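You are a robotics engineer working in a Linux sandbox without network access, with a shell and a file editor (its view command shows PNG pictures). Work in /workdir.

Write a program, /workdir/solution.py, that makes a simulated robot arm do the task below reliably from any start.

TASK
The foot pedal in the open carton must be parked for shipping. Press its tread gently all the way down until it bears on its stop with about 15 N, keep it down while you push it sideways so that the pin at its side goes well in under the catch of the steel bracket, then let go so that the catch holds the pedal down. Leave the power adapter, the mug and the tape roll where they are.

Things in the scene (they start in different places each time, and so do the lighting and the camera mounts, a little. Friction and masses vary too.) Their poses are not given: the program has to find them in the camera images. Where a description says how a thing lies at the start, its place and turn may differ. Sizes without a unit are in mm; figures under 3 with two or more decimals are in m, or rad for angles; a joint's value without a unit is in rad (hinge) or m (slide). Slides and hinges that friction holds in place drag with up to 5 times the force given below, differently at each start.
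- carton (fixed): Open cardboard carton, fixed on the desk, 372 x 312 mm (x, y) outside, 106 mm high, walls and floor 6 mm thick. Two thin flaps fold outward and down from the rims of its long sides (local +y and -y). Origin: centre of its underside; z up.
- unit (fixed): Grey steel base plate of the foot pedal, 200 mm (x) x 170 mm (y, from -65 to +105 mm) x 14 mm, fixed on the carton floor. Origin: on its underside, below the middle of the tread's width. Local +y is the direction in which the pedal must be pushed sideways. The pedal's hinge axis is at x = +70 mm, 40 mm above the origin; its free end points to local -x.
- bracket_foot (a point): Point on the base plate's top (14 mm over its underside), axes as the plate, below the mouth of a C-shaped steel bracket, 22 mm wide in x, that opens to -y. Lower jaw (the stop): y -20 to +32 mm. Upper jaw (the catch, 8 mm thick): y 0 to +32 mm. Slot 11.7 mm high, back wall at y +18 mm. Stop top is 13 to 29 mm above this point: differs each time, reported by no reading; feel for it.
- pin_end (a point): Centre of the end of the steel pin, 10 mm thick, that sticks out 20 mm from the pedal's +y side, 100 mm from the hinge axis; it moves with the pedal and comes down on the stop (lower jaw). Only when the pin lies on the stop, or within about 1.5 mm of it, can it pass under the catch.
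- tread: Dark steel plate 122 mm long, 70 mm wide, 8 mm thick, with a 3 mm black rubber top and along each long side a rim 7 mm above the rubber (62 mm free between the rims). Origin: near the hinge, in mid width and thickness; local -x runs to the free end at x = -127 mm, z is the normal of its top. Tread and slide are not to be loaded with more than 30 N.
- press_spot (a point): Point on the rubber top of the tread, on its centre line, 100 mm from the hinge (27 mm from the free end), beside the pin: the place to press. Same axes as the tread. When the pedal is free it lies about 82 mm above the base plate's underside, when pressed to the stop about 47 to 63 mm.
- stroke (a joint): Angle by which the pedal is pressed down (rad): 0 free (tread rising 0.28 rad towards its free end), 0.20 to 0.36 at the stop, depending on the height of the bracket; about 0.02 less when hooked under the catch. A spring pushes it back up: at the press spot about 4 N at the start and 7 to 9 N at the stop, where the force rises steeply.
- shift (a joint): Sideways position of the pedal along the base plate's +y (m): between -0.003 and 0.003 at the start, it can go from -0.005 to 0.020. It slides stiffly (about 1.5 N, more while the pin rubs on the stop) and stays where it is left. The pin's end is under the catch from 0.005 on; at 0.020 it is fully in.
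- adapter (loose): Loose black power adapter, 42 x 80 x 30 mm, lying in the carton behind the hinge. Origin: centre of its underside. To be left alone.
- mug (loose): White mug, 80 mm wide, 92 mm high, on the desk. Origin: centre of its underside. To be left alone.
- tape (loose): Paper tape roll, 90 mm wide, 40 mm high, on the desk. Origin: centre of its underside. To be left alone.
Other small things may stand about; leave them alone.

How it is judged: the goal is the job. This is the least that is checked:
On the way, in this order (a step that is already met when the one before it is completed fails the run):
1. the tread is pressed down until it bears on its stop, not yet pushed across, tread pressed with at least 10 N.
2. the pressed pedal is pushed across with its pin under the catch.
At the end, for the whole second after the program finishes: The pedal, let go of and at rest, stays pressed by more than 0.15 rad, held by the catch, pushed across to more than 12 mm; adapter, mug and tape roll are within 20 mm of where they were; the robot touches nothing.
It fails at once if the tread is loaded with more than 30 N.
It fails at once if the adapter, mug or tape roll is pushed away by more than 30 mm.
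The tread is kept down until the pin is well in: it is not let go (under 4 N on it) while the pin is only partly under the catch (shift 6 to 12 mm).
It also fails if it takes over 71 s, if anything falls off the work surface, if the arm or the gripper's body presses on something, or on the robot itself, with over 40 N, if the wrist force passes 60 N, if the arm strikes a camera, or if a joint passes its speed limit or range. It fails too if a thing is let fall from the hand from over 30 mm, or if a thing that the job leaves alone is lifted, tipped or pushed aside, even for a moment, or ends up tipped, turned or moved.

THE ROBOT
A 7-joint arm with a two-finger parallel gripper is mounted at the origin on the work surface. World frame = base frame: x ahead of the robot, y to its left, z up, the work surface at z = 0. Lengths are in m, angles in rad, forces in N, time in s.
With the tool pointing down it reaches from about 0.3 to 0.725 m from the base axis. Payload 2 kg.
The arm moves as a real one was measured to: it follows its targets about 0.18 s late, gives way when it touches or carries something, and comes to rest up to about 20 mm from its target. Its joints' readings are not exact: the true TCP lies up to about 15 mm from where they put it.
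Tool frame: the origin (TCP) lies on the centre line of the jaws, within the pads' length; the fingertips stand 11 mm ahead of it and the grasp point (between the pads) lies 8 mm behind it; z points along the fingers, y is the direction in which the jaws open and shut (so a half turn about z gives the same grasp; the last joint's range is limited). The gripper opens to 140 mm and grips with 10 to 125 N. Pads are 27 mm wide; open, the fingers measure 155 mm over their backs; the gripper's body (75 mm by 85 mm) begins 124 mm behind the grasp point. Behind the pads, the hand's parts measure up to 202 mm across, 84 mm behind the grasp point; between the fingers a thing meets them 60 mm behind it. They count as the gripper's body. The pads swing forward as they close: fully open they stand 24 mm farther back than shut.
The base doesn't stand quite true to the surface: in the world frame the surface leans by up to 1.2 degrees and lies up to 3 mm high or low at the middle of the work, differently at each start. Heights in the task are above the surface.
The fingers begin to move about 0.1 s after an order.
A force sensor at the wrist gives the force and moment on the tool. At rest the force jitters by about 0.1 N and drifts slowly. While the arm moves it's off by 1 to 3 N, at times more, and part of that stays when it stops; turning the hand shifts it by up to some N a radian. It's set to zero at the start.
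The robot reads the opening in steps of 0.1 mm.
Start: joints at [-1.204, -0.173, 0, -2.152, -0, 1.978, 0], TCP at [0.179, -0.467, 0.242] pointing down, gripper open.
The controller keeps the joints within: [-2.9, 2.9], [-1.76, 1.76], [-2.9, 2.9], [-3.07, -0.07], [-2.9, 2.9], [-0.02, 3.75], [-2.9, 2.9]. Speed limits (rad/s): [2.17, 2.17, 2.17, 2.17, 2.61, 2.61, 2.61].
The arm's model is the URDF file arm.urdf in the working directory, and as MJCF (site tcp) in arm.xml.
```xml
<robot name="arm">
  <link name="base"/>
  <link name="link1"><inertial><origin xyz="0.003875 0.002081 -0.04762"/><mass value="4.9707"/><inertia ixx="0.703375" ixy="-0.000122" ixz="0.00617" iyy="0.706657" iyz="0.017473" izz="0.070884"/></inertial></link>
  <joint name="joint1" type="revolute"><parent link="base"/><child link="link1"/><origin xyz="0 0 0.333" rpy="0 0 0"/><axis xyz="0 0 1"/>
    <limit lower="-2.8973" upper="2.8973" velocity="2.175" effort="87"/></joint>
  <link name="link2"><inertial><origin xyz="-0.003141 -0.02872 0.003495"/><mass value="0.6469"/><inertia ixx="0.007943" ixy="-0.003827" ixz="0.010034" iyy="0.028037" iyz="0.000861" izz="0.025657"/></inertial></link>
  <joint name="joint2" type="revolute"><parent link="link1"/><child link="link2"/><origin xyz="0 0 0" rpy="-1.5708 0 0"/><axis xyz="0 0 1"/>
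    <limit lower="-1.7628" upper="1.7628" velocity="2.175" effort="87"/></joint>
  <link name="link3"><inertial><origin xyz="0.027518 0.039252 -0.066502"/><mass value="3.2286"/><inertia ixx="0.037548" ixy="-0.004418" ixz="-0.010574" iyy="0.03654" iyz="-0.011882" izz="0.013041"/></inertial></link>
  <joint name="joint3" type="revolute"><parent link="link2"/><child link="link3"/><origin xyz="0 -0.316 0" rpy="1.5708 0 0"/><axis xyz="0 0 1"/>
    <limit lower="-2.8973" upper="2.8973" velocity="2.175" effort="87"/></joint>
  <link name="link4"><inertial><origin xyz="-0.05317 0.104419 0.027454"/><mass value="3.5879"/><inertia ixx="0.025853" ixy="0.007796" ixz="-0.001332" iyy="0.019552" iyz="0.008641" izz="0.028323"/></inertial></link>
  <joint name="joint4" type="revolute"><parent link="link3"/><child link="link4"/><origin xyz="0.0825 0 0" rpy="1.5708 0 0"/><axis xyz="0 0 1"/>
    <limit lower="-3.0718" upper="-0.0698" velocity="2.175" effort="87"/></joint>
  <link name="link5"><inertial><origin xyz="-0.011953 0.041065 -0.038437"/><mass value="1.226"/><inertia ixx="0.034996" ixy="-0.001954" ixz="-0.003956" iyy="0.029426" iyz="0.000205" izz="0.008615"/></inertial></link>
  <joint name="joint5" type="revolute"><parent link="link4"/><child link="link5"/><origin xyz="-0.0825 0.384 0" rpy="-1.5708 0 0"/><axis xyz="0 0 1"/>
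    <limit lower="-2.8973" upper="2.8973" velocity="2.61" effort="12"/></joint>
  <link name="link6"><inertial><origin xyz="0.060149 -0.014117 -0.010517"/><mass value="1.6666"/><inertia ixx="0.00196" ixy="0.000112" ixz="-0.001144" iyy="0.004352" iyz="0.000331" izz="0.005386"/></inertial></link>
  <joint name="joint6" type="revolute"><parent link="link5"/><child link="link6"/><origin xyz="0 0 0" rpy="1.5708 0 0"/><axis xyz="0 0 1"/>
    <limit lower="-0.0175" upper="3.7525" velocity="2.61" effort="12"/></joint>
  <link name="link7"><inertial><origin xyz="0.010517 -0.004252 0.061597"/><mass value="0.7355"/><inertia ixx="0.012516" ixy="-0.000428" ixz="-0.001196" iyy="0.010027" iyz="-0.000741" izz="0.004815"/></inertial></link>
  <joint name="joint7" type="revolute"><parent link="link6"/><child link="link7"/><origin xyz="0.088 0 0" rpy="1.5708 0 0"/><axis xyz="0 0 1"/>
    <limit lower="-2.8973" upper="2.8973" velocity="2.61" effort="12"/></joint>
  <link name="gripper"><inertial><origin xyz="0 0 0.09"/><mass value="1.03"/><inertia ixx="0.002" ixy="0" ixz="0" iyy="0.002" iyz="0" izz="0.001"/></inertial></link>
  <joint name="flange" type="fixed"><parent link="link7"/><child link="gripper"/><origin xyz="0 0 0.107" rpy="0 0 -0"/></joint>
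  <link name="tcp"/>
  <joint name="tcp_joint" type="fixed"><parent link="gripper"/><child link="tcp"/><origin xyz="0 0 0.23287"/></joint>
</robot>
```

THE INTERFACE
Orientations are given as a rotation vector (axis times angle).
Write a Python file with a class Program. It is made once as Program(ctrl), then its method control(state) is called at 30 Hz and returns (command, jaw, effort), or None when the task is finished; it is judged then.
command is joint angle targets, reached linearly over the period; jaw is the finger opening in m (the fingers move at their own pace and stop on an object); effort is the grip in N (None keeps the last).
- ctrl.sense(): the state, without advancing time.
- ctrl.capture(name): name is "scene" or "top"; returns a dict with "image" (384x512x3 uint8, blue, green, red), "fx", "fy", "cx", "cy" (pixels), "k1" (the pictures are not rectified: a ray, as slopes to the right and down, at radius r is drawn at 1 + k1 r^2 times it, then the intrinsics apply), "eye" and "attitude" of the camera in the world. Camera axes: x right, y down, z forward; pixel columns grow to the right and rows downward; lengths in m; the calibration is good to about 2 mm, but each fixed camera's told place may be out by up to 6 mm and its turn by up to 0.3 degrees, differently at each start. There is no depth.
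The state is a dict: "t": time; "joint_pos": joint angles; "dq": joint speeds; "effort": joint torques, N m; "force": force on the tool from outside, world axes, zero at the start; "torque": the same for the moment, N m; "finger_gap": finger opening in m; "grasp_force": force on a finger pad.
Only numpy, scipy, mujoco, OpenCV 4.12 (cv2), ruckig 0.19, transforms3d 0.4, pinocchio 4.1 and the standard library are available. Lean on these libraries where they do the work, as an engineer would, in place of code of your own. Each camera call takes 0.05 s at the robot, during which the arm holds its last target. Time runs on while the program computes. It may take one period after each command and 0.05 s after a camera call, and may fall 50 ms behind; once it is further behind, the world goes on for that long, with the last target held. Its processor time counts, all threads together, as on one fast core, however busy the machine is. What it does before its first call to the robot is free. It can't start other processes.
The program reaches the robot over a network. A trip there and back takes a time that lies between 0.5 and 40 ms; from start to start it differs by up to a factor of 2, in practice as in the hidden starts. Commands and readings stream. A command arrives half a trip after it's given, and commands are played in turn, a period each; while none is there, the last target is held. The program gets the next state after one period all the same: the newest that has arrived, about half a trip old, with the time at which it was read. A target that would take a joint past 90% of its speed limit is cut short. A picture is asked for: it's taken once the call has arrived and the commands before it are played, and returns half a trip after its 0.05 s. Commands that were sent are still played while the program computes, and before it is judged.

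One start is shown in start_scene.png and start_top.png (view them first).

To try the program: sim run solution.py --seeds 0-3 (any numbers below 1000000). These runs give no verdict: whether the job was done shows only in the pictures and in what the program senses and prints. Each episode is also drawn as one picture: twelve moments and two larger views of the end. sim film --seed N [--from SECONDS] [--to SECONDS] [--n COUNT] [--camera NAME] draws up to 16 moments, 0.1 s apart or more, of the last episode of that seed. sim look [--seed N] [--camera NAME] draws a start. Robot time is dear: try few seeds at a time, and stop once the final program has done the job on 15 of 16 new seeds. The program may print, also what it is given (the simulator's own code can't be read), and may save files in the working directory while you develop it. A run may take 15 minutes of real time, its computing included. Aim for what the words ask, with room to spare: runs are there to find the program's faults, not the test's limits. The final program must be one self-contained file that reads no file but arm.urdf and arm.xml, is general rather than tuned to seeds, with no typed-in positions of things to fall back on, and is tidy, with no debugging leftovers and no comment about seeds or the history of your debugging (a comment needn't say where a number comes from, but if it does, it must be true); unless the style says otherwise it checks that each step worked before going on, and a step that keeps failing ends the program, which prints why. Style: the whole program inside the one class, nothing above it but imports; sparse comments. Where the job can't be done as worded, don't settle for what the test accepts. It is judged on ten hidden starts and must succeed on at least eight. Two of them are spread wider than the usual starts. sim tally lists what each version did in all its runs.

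View /workdir/start_scene.png

View /workdir/start_top.png

```bash
cd /workdir; ls -la; cat arm.xml; sim --help; nproc
```

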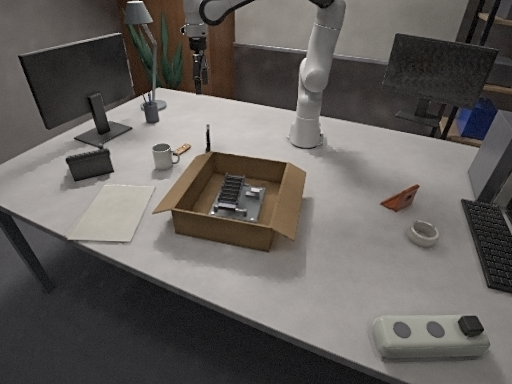

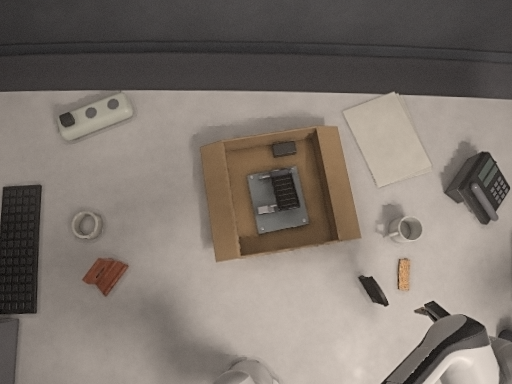

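```text
total 516
drwxr-xr-x  3 agent agent   4096 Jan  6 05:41 .
drwxr-xr-x 23 root  root    4096 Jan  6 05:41 ..
-rw-r--r--  1 agent agent   3564 Jan  1  1970 arm.urdf
-rw-r--r--  1 agent agent   2537 Jan  1  1970 arm.xml
drwxr-xr-x  2 agent agent   4096 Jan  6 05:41 pics
-rw-r--r--  1 agent agent 267720 Jan  1  1970 start_scene.png
-rw-r--r--  1 agent agent 237498 Jan  1  1970 start_top.png
<mujoco model="arm">
  <compiler angle="radian" eulerseq="XYZ"/>
  <worldbody>
    <body name="link1" pos="0 0 0.333" euler="0 0 0">
      <joint name="joint1" axis="0 0 1" range="-2.8973 2.8973" armature="0.187"/>
      <inertial pos="0.003875 0.002081 -0.04762" mass="4.9707" fullinertia="0.703375 0.706657 0.070884 -0.000122 0.00617 0.017473"/>
      <body name="link2" pos="0 0 0" euler="-1.5708 0 0">
        <joint name="joint2" axis="0 0 1" range="-1.7628 1.7628" armature="0.0886"/>
        <inertial pos="-0.003141 -0.02872 0.003495" mass="0.6469" fullinertia="0.007943 0.028037 0.025657 -0.003827 0.010034 0.000861"/>
        <body name="link3" pos="0 -0.316 0" euler="1.5708 0 0">
          <joint name="joint3" axis="0 0 1" range="-2.8973 2.8973" armature="0.0942"/>
          <inertial pos="0.027518 0.039252 -0.066502" mass="3.2286" fullinertia="0.037548 0.03654 0.013041 -0.004418 -0.010574 -0.011882"/>
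          <body name="link4" pos="0.0825 0 0" euler="1.5708 0 0">
            <joint name="joint4" axis="0 0 1" range="-3.0718 -0.0698" armature="0.119"/>
            <inertial pos="-0.05317 0.104419 0.027454" mass="3.5879" fullinertia="0.025853 0.019552 0.028323 0.007796 -0.001332 0.008641"/>
            <body name="link5" pos="-0.0825 0.384 0" euler="-1.5708 0 0">
              <joint name="joint5" axis="0 0 1" range="-2.8973 2.8973" armature="0.0706"/>
              <inertial pos="-0.011953 0.041065 -0.038437" mass="1.226" fullinertia="0.034996 0.029426 0.008615 -0.001954 -0.003956 0.000205"/>
              <body name="link6" pos="0 0 0" euler="1.5708 0 0">
                <joint name="joint6" axis="0 0 1" range="-0.0175 3.7525" armature="0.0382"/>
                <inertial pos="0.060149 -0.014117 -0.010517" mass="1.6666" fullinertia="0.00196 0.004352 0.005386 0.000112 -0.001144 0.000331"/>
                <body name="link7" pos="0.088 0 0" euler="1.5708 0 0">
                  <joint name="joint7" axis="0 0 1" range="-2.8973 2.8973" armature="0.0348"/>
                  <inertial pos="0.010517 -0.004252 0.061597" mass="0.7355" fullinertia="0.012516 0.010027 0.004815 -0.000428 -0.001196 -0.000741"/>
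                  <body name="gripper" pos="0 0 0.107" euler="0 0 -0">
                    <inertial pos="0 0 0.090" mass="1.03" diaginertia="0.002 0.002 0.001"/>
                    <site name="tcp" pos="0 0 0.23287"/>
                  </body>
                </body>
              </body>
            </body>
          </body>
        </body>
      </body>
    </body>
  </worldbody>
</mujoco>usage: sim [-h] {run,look,film,tally} ...

positional arguments:
  {run,look,film,tally}

options:
  -h, --help            show this help message and exit
4
```

```bash
cd /workdir; for c in run look film tally; do sim $c --help; done; ls pics; sim look --seed 1; sim look --seed 2 --camera top; ls pics; python -c "
import cv2
a=cv2.imread('start_top.png')[110:280,190:370];b=cv2.imread('start_scene.png')[120:290,145:325]
cv2.imwrite('/tmp/a.png',cv2.resize(cv2.hconcat([a,b]),None,fx=5,fy=5,interpolation=cv2.INTER_CUBIC))"
```

View /tmp/a.png

```text
usage: sim run [-h] [--seeds SEEDS] [--film] program

positional arguments:
  program

options:
  -h, --help     show this help message and exit
  --seeds SEEDS
  --film
usage: sim look [-h] [--seed SEED] [--camera CAMERA]

options:
  -h, --help       show this help message and exit
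  --seed SEED
  --camera CAMERA
usage: sim film [-h] [--seed SEED] [--from START] [--to STOP] [--n N]
                [--camera CAMERA]

options:
  -h, --help       show this help message and exit
  --seed SEED
  --from START
  --to STOP
  --n N
  --camera CAMERA
usage: sim tally [-h] [program]

positional arguments:
  program

options:
  -h, --help  show this help message and exit
picture: /workdir/pics/look_1.png
picture: /workdir/pics/look_2.png
look_1.png
look_2.png
```

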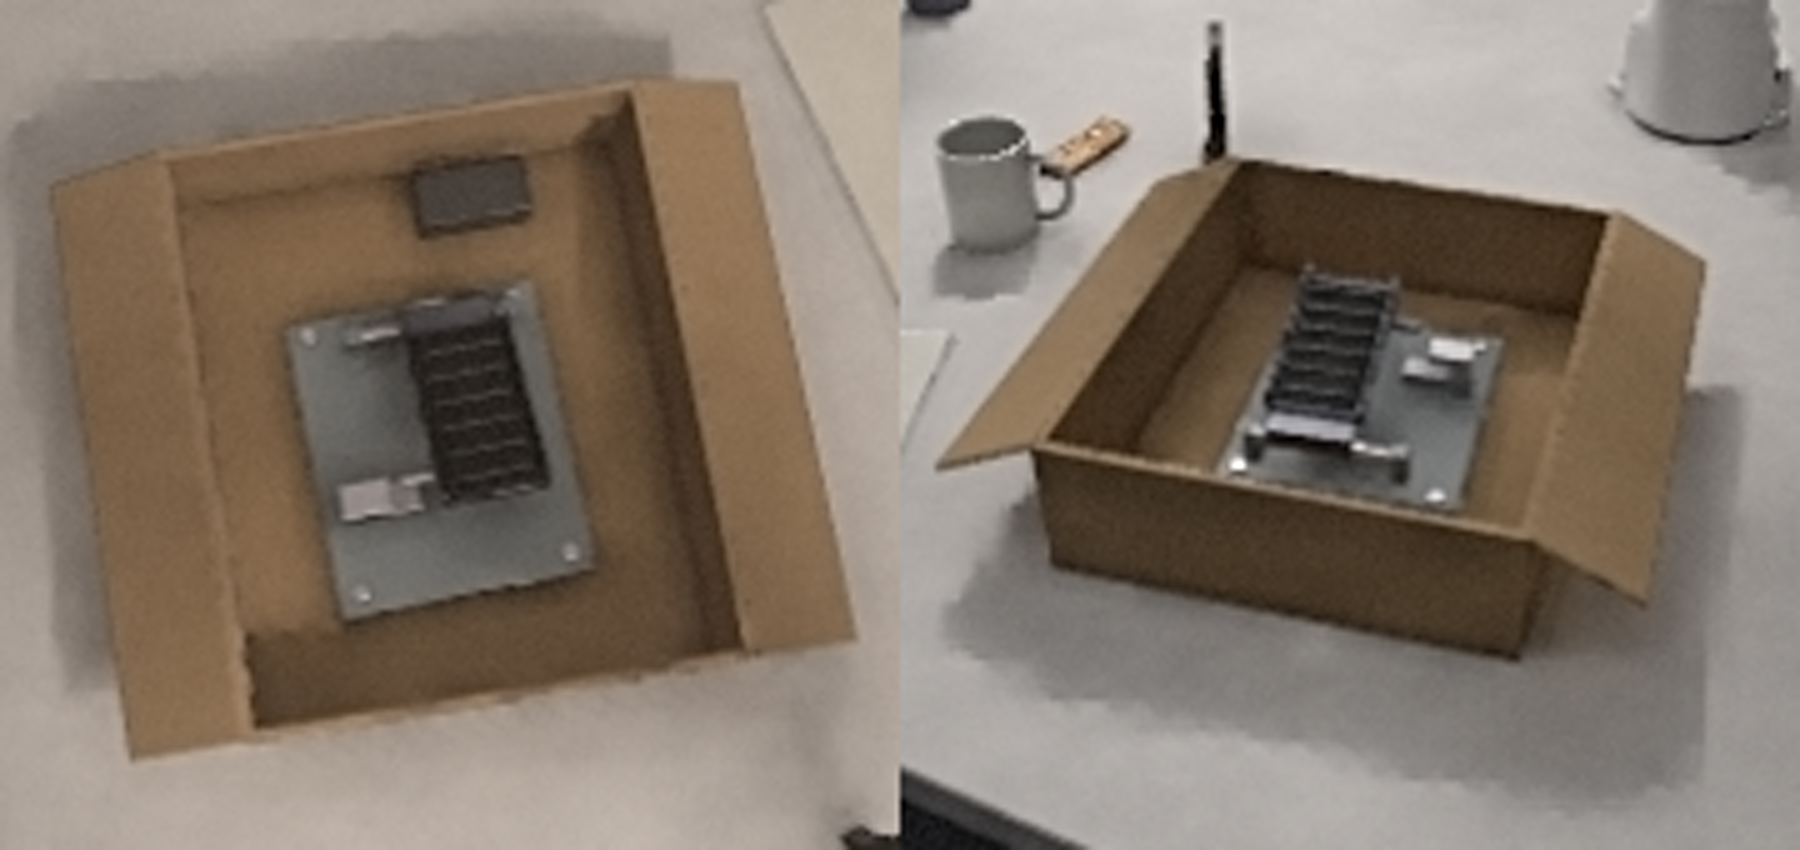

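```bash
cd /workdir; mkdir -p data; cat > grab.py <<'E'
import pickle, time, os
class Program:
    def __init__(s, ctrl):
        d={n:ctrl.capture(n) for n in ("top","scene")}
        d['top2']=ctrl.capture('top')
        d['state']=ctrl.sense()
        k=len(os.listdir('data'))
        name='data/%d.pkl'%time.time_ns()
        pickle.dump(d,open(name,'wb'))
        print(name,{n:{k:v for k,v in d[n].items() if k!='image'} for n in ('top','scene')}, d['state'])
    def control(s, st): return None
E
time sim run grab.py --seeds 0-23 > grab.log; head -20 grab.log; ls data | wc -l
```

View /workdir/pics/look_1.png

```text
seed 0: ran (1.5 s)
  peaks (forces smoothed over 0.04 s; joint_speed as a share of its limit): {'wrist_N': 0.09, 'joint_speed': 0.0}
  printed:
    data/1799214155291648639.pkl {'top': {'fx': 366.4028084449307, 'fy': 366.4028084449307, 'cx': 254.07615691008687, 'cy': 192.37664735144782, 'k1': -0.08112071435176686, 'eye': array([ 0.37998718, -0.02997633,  1.20173146]), 'attitude': array([-2.08234937,  2.14090147, -0.19997933])}, 'scene': {'fx': 297.0931297358724, 'fy': 297.0931297358724, 'cx': 248.961882824932, 'cy': 191.26680649113925, 'k1': -0.06450050547092569, 'eye': array([1.33698637, 0.27673534, 0.71652342]), 'attitude': array([-1.372269  , -2.03737478,  0.9595698 ])}} {'t': 0.1917, 'joint_pos': array([-1.20400320e+00, -1.73076993e-01, -4.29895797e-06, -2.15301148e+00,
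           -5.11397591e-06,  1.97821101e+00, -9.56126424e-06]), 'dq': array([-3.05456473e-03,  1.67699244e-03, -7.11032430e-04,  1.11237469e-03,
            3.92097724e-04, -2.23090261e-05, -1.22254147e-05]), 'effort': array([-1.48437737e-01, -2.54291488e+01, -3.26189816e-01,  2.40515935e+01,
            6.28063894e-01,  2.63256037e+00, -5.44465846e-03]), 'force': array([0.03661859, 0.03428974, 0.00686024]), 'torque': array([-0.0103038 , -0.0117349 ,  0.01067749]), 'grasp_force': 0.0, 'finger_gap': 0.140052}
seed 1: ran (1.51 s)
  peaks (forces smoothed over 0.04 s; joint_speed as a share of its limit): {'wrist_N': 0.05, 'joint_speed': 0.0}
  printed:
    data/1799214154290559384.pkl {'top': {'fx': 366.4028084449307, 'fy': 366.4028084449307, 'cx': 254.07615691008687, 'cy': 192.37664735144782, 'k1': -0.08112071435176686, 'eye': array([ 0.38231226, -0.00468586,  1.22382664]), 'attitude': array([-2.07451178,  2.16327288, -0.19953445])}, 'scene': {'fx': 297.0931297358724, 'fy': 297.0931297358724, 'cx': 248.961882824932, 'cy': 191.26680649113925, 'k1': -0.06450050547092569, 'eye': array([1.35054657, 0.26401024, 0.65971716]), 'attitude': array([-1.38888349, -1.97671204,  0.98252584])}} {'t': 0.2, 'joint_pos': array([-1.20400399e+00, -1.73094436e-01, -4.83158279e-06, -2.15301556e+00,
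            4.46942237e-06,  1.97821546e+00,  6.14284560e-06]), 'dq': array([ 0.00230035,  0.00162614,  0.0006291 , -0.00013102,  0.00021105,
           -0.0009128 , -0.00097006]), 'effort': array([  0.40997407, -25.56434658,   0.31261016,  24.04438462,
             0.69141319,   2.6272812 ,   0.02773136]), 'force': array([-0.07593213, -0.03403577, -0.09826049]), 'torque': array([-0.01302129, -0.01245916, -0.02012443]), 'grasp_force': 0.0, 'finger_gap': 0.140052}
seed 2: ran (1.52 s)
  peaks (forces smoothed over 0.04 s; joint_speed as a share of its limit): {'wrist_N': 0.09, 'joint_speed': 0.0}
  printed:
    data/1799214154319367213.pkl {'top': {'fx': 366.4028084449307, 'fy': 366.4028084449307, 'cx': 254.07615691008687, 'cy': 192.37664735144782, 'k1': -0.08112071435176686, 'eye': array([ 0.36918607, -0.00606671,  1.22426719]), 'attitude': array([-1.99105952,  2.22653469, -0.21912637])}, 'scene': {'fx': 297.0931297358724, 'fy': 297.0931297358724, 'cx': 248.961882824932, 'cy': 191.26680649113925, 'k1': -0.06450050547092569, 'eye': array([1.35357381, 0.28114229, 0.70280144]), 'attitude': array([-1.38635694, -2.0341983 ,  0.98881606])}} {'t': 0.2083, 'joint_pos': array([-1.20398568e+00, -1.73065430e-01,  4.47592467e-06, -2.15300742e+00,
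            4.72792061e-07,  1.97822052e+00, -7.20971465e-07]), 'dq': array([ 0.00061468,  0.0008063 , -0.00095146,  0.00027971,  0.00196759,
            0.00171168, -0.00018789]), 'effort': array([ -0.23873996, -25.377238  ,  -0.4445177 ,  24.10251385,
24

real	0m25.554s
user	0m0.026s
sys	0m0.011s
```

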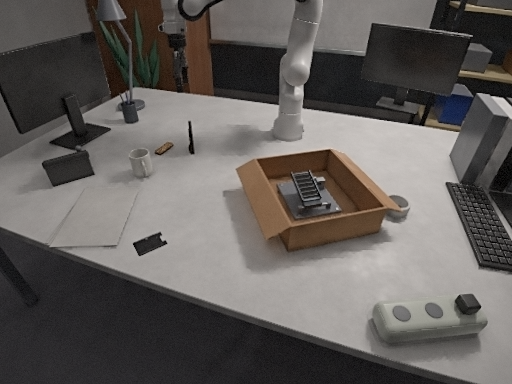

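```bash
cd /workdir; python - <<'E'
import re,os,pickle,cv2,numpy as np
t=open('grab.log').read()
for s,f in zip(re.findall(r'seed (\d+):',t),re.findall(r'data/\d+.pkl',t)): os.rename(f,'data/s%s.pkl'%s)
for n in('top','scene'):
    ims=[pickle.load(open('data/s%d.pkl'%i,'rb'))[n]['image'][(60 if n=='top' else 70):(330 if n=='top' else 340),110:430] for i in range(24)]
    cv2.imwrite('/tmp/%s.png'%n,cv2.vconcat([cv2.hconcat(ims[i*6:i*6+6]) for i in range(4)]))
E
```

View /tmp/top.png

View /tmp/scene.png

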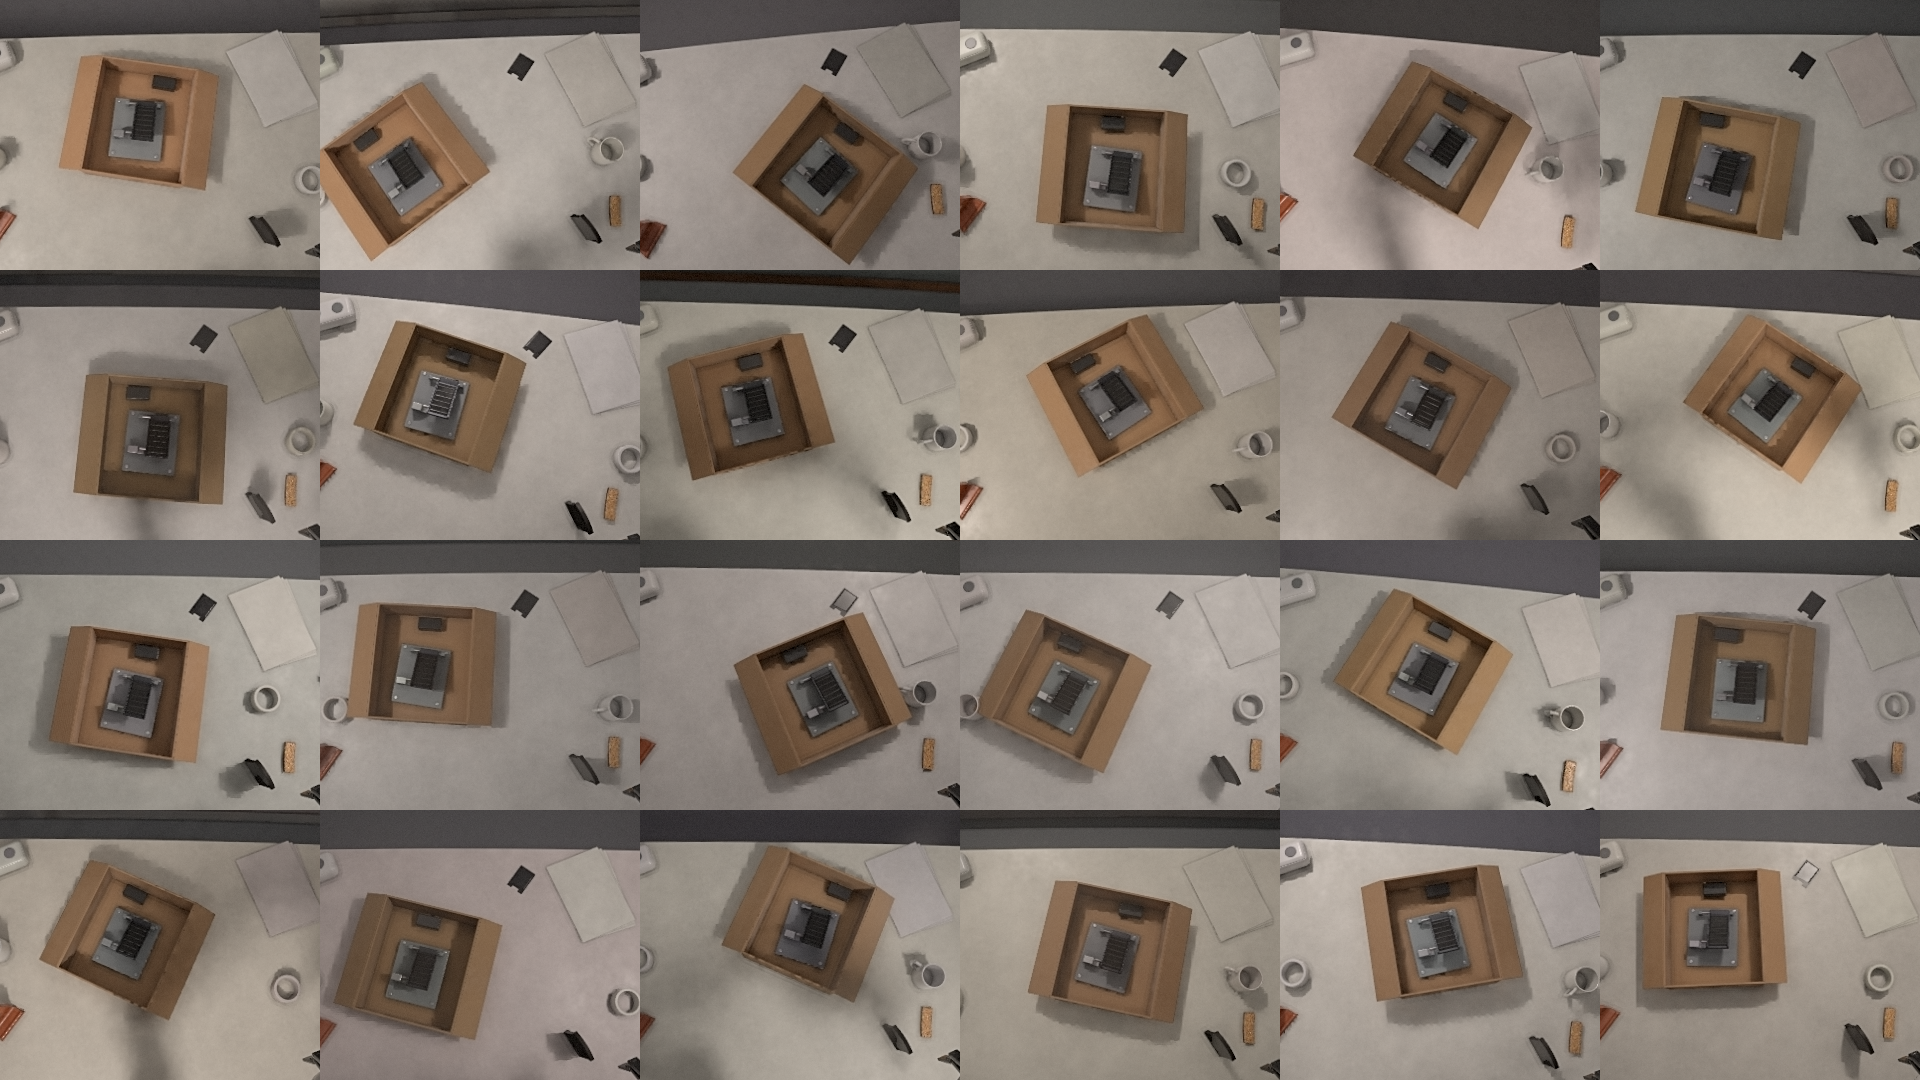

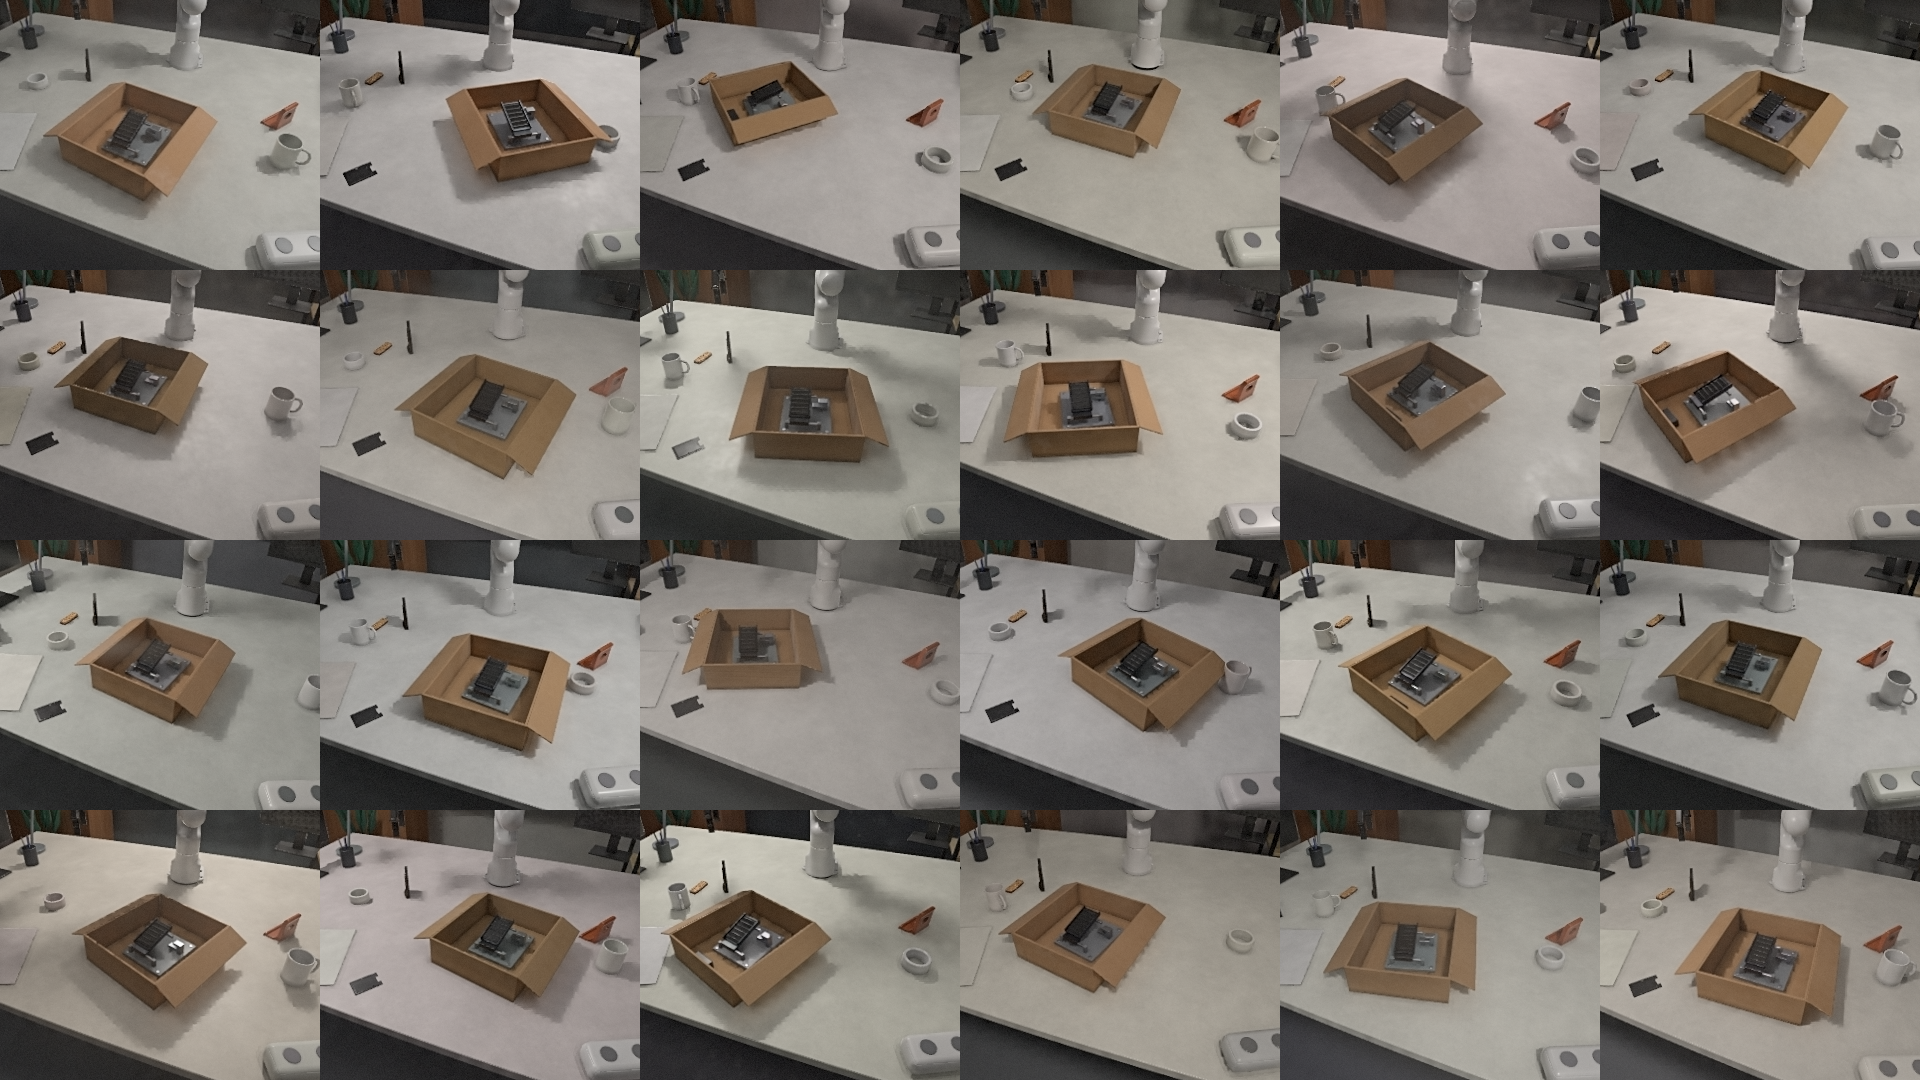

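```bash
cd /workdir; cat > vis.py <<'E'
import cv2, numpy as np, pickle, time
from scipy.spatial.transform import Rotation
from scipy.ndimage import map_coordinates
class V:
    FLOOR=0.006
    PLATE=np.array([0.200,0.170,0.014]); PLATE_MID_Y=0.020
    @staticmethod
    def project(shot, points):
        p = (points - shot["eye"]) @ Rotation.from_rotvec(shot["attitude"]).as_matrix()
        ray = p[..., :2] / p[..., 2:]
        ray = ray * (1 + shot["k1"] * (ray ** 2).sum(-1, keepdims=True))
        return ray * [shot["fx"], shot["fy"]] + [shot["cx"], shot["cy"]]
    def sample(self, shot, image, points):
        uv = self.project(shot, points).astype(np.float32)
        return cv2.remap(image, uv, None, cv2.INTER_LINEAR)
    @staticmethod
    def brownness(image):
        b,g,r=cv2.split(cv2.GaussianBlur(image.astype(np.float32),(0,0),0.7))
        return (r-b)/(r+b+10)
    def find(self, shot):
        cell=0.002
        x,y=np.meshgrid(np.arange(0.15,0.95,cell),np.arange(-0.55,0.55,cell))
        grid=np.dstack([x,y,np.full_like(x,self.FLOOR+self.PLATE[2]/2)])
        brown=self.sample(shot,self.brownness(shot['image']),grid)
        best=None
        for level in (0.10,0.13,0.16,0.19):
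            contours,tree=cv2.findContours((brown>level).astype(np.uint8),cv2.RETR_CCOMP,cv2.CHAIN_APPROX_NONE)
            for c,link in zip(contours,tree[0]):
                if link[3]<0 or len(c)<200: continue
                mid,size,ang=cv2.minAreaRect(c)
                if size[0]<size[1]: size,ang=size[::-1],ang+90
                miss=np.abs(np.array(size)*cell-self.PLATE[:2]).sum()+0.1*(1-cv2.contourArea(c)/np.prod(size))
                if best is None or miss<best[0]: best=(miss,grid[0,0,:2]+np.array(mid)*cell,np.radians(ang),level,size)
        return best
if __name__=='__main__':
    v=V(); ims=[];ims2=[]
    for i in range(24):
        d=pickle.load(open('data/s%d.pkl'%i,'rb'))
        t=time.time();b=v.find(d['top']);t=time.time()-t;b2=v.find(d['top2'])
        print(i,np.round(b[0],4),b[1].round(4),round(np.degrees(b[2]),1),b[3],np.round(b[4]),(b2[1]-b[1]).round(4),round(np.degrees(b2[2]-b[2]),1),round(t,3))
        a=(b[2]+np.pi/2)%np.pi-np.pi/2
        x,y=np.meshgrid(np.arange(-.15,.15,.001),np.arange(-.13,.13,.001))
        R=Rotation.from_euler('z',a).as_matrix()
        g=np.dstack([x,y,x*0])@R.T+[*b[1],.013]
        im=v.sample(d['top'],d['top']['image'],g); cv2.rectangle(im,(50,45),(250,215),(0,255,0),1); ims.append(im)
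        br=v.sample(d['top'],v.brownness(d['top']['image']),g); ims2.append(np.clip(br*500+50,0,255).astype(np.uint8))
    cv2.imwrite('/tmp/a.png',cv2.vconcat([cv2.hconcat(ims[i*6:i*6+6]) for i in range(4)]))
    cv2.imwrite('/tmp/b.png',cv2.vconcat([cv2.hconcat(ims2[i*6:i*6+6]) for i in range(4)]))
E
python vis.py
```

View /tmp/a.png

View /tmp/b.png

```text
0 0.0067 [0.6337 0.0029] 172.3 0.1 [100.  86.] [0.     0.0001] 0.0 0.035
1 0.0075 [0.479  0.1967] 33.3 0.1 [99. 85.] [-0.0001  0.0002] 0.0 0.027
2 0.006 [ 0.4663 -0.1182] 130.6 0.1 [100.  86.] [ 0. -0.] -0.0 0.025
3 0.0043 [ 0.4468 -0.0237] 173.5 0.1 [100.  85.] [0. 0.] 0.0 0.024
4 0.0059 [ 0.5664 -0.0587] 151.3 0.1 [101.  85.] [ 0.     -0.0002] -0.2 0.023
5 0.008 [0.4611 0.0679] 163.3 0.1 [99. 86.] [0.0002 0.0002] 0.1 0.031
6 0.0066 [ 0.491  -0.0447] 174.6 0.1 [101.  85.] [-0.0002  0.    ] -0.1 0.029
7 0.0082 [0.601  0.0955] 170.9 0.1 [101.  86.] [0. 0.] 0.0 0.029
8 0.0049 [0.5872 0.0772] 15.4 0.1 [100.  85.] [-0.0001  0.0003] 0.0 0.029
9 0.0064 [ 0.6306 -0.0461] 30.4 0.13 [100.  86.] [ 0.0002 -0.0003] 0.0 0.026
10 0.0053 [ 0.5618 -0.0107] 155.4 0.1 [100.  85.] [-0.0002 -0.0001] -0.1 0.03
11 0.0071 [ 0.6111 -0.0666] 145.0 0.13 [101.  86.] [-0.0001 -0.0003] -0.3 0.03
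12 0.0065 [0.5164 0.0233] 167.6 0.1 [100.  86.] [-0.0002 -0.0002] 0.2 0.029
13 0.0089 [0.6046 0.1402] 170.0 0.1 [100.  87.] [0.0002 0.0001] 0.1 0.029
14 0.0031 [ 0.5128 -0.1436] 26.6 0.1 [100.  85.] [0.0004 0.0002] 0.0 0.029
15 0.004 [0.5207 0.1404] 154.3 0.1 [100.  85.] [-0. -0.] 0.1 0.032
16 0.0058 [0.6092 0.    ] 159.1 0.1 [100.  86.] [-0.0001  0.    ] 0.0 0.035
17 0.0122 [0.5454 0.0258] 176.2 0.1 [101.  87.] [-0.0001  0.    ] 0.0 0.026
18 0.0068 [0.5928 0.0633] 157.5 0.1 [101.  85.] [ 0. -0.] 0.0 0.023
19 0.007 [0.5243 0.1362] 166.6 0.1 [100.  86.] [-0.0002 -0.0001] 0.2 0.023
20 0.0103 [ 0.6376 -0.1111] 162.1 0.1 [101.  87.] [0. 0.] 0.0 0.025
21 0.0055 [ 0.5849 -0.0332] 162.3 0.1 [100.  84.] [ 0.0001 -0.0001] -0.0 0.023
22 0.0086 [ 0.6174 -0.0427] 16.9 0.1 [101.  86.] [-0.0001 -0.0001] -0.0 0.023
23 0.0038 [0.617 0.093] 0.0 0.13 [101.  85.] [0. 0.] 0.0 0.022
```

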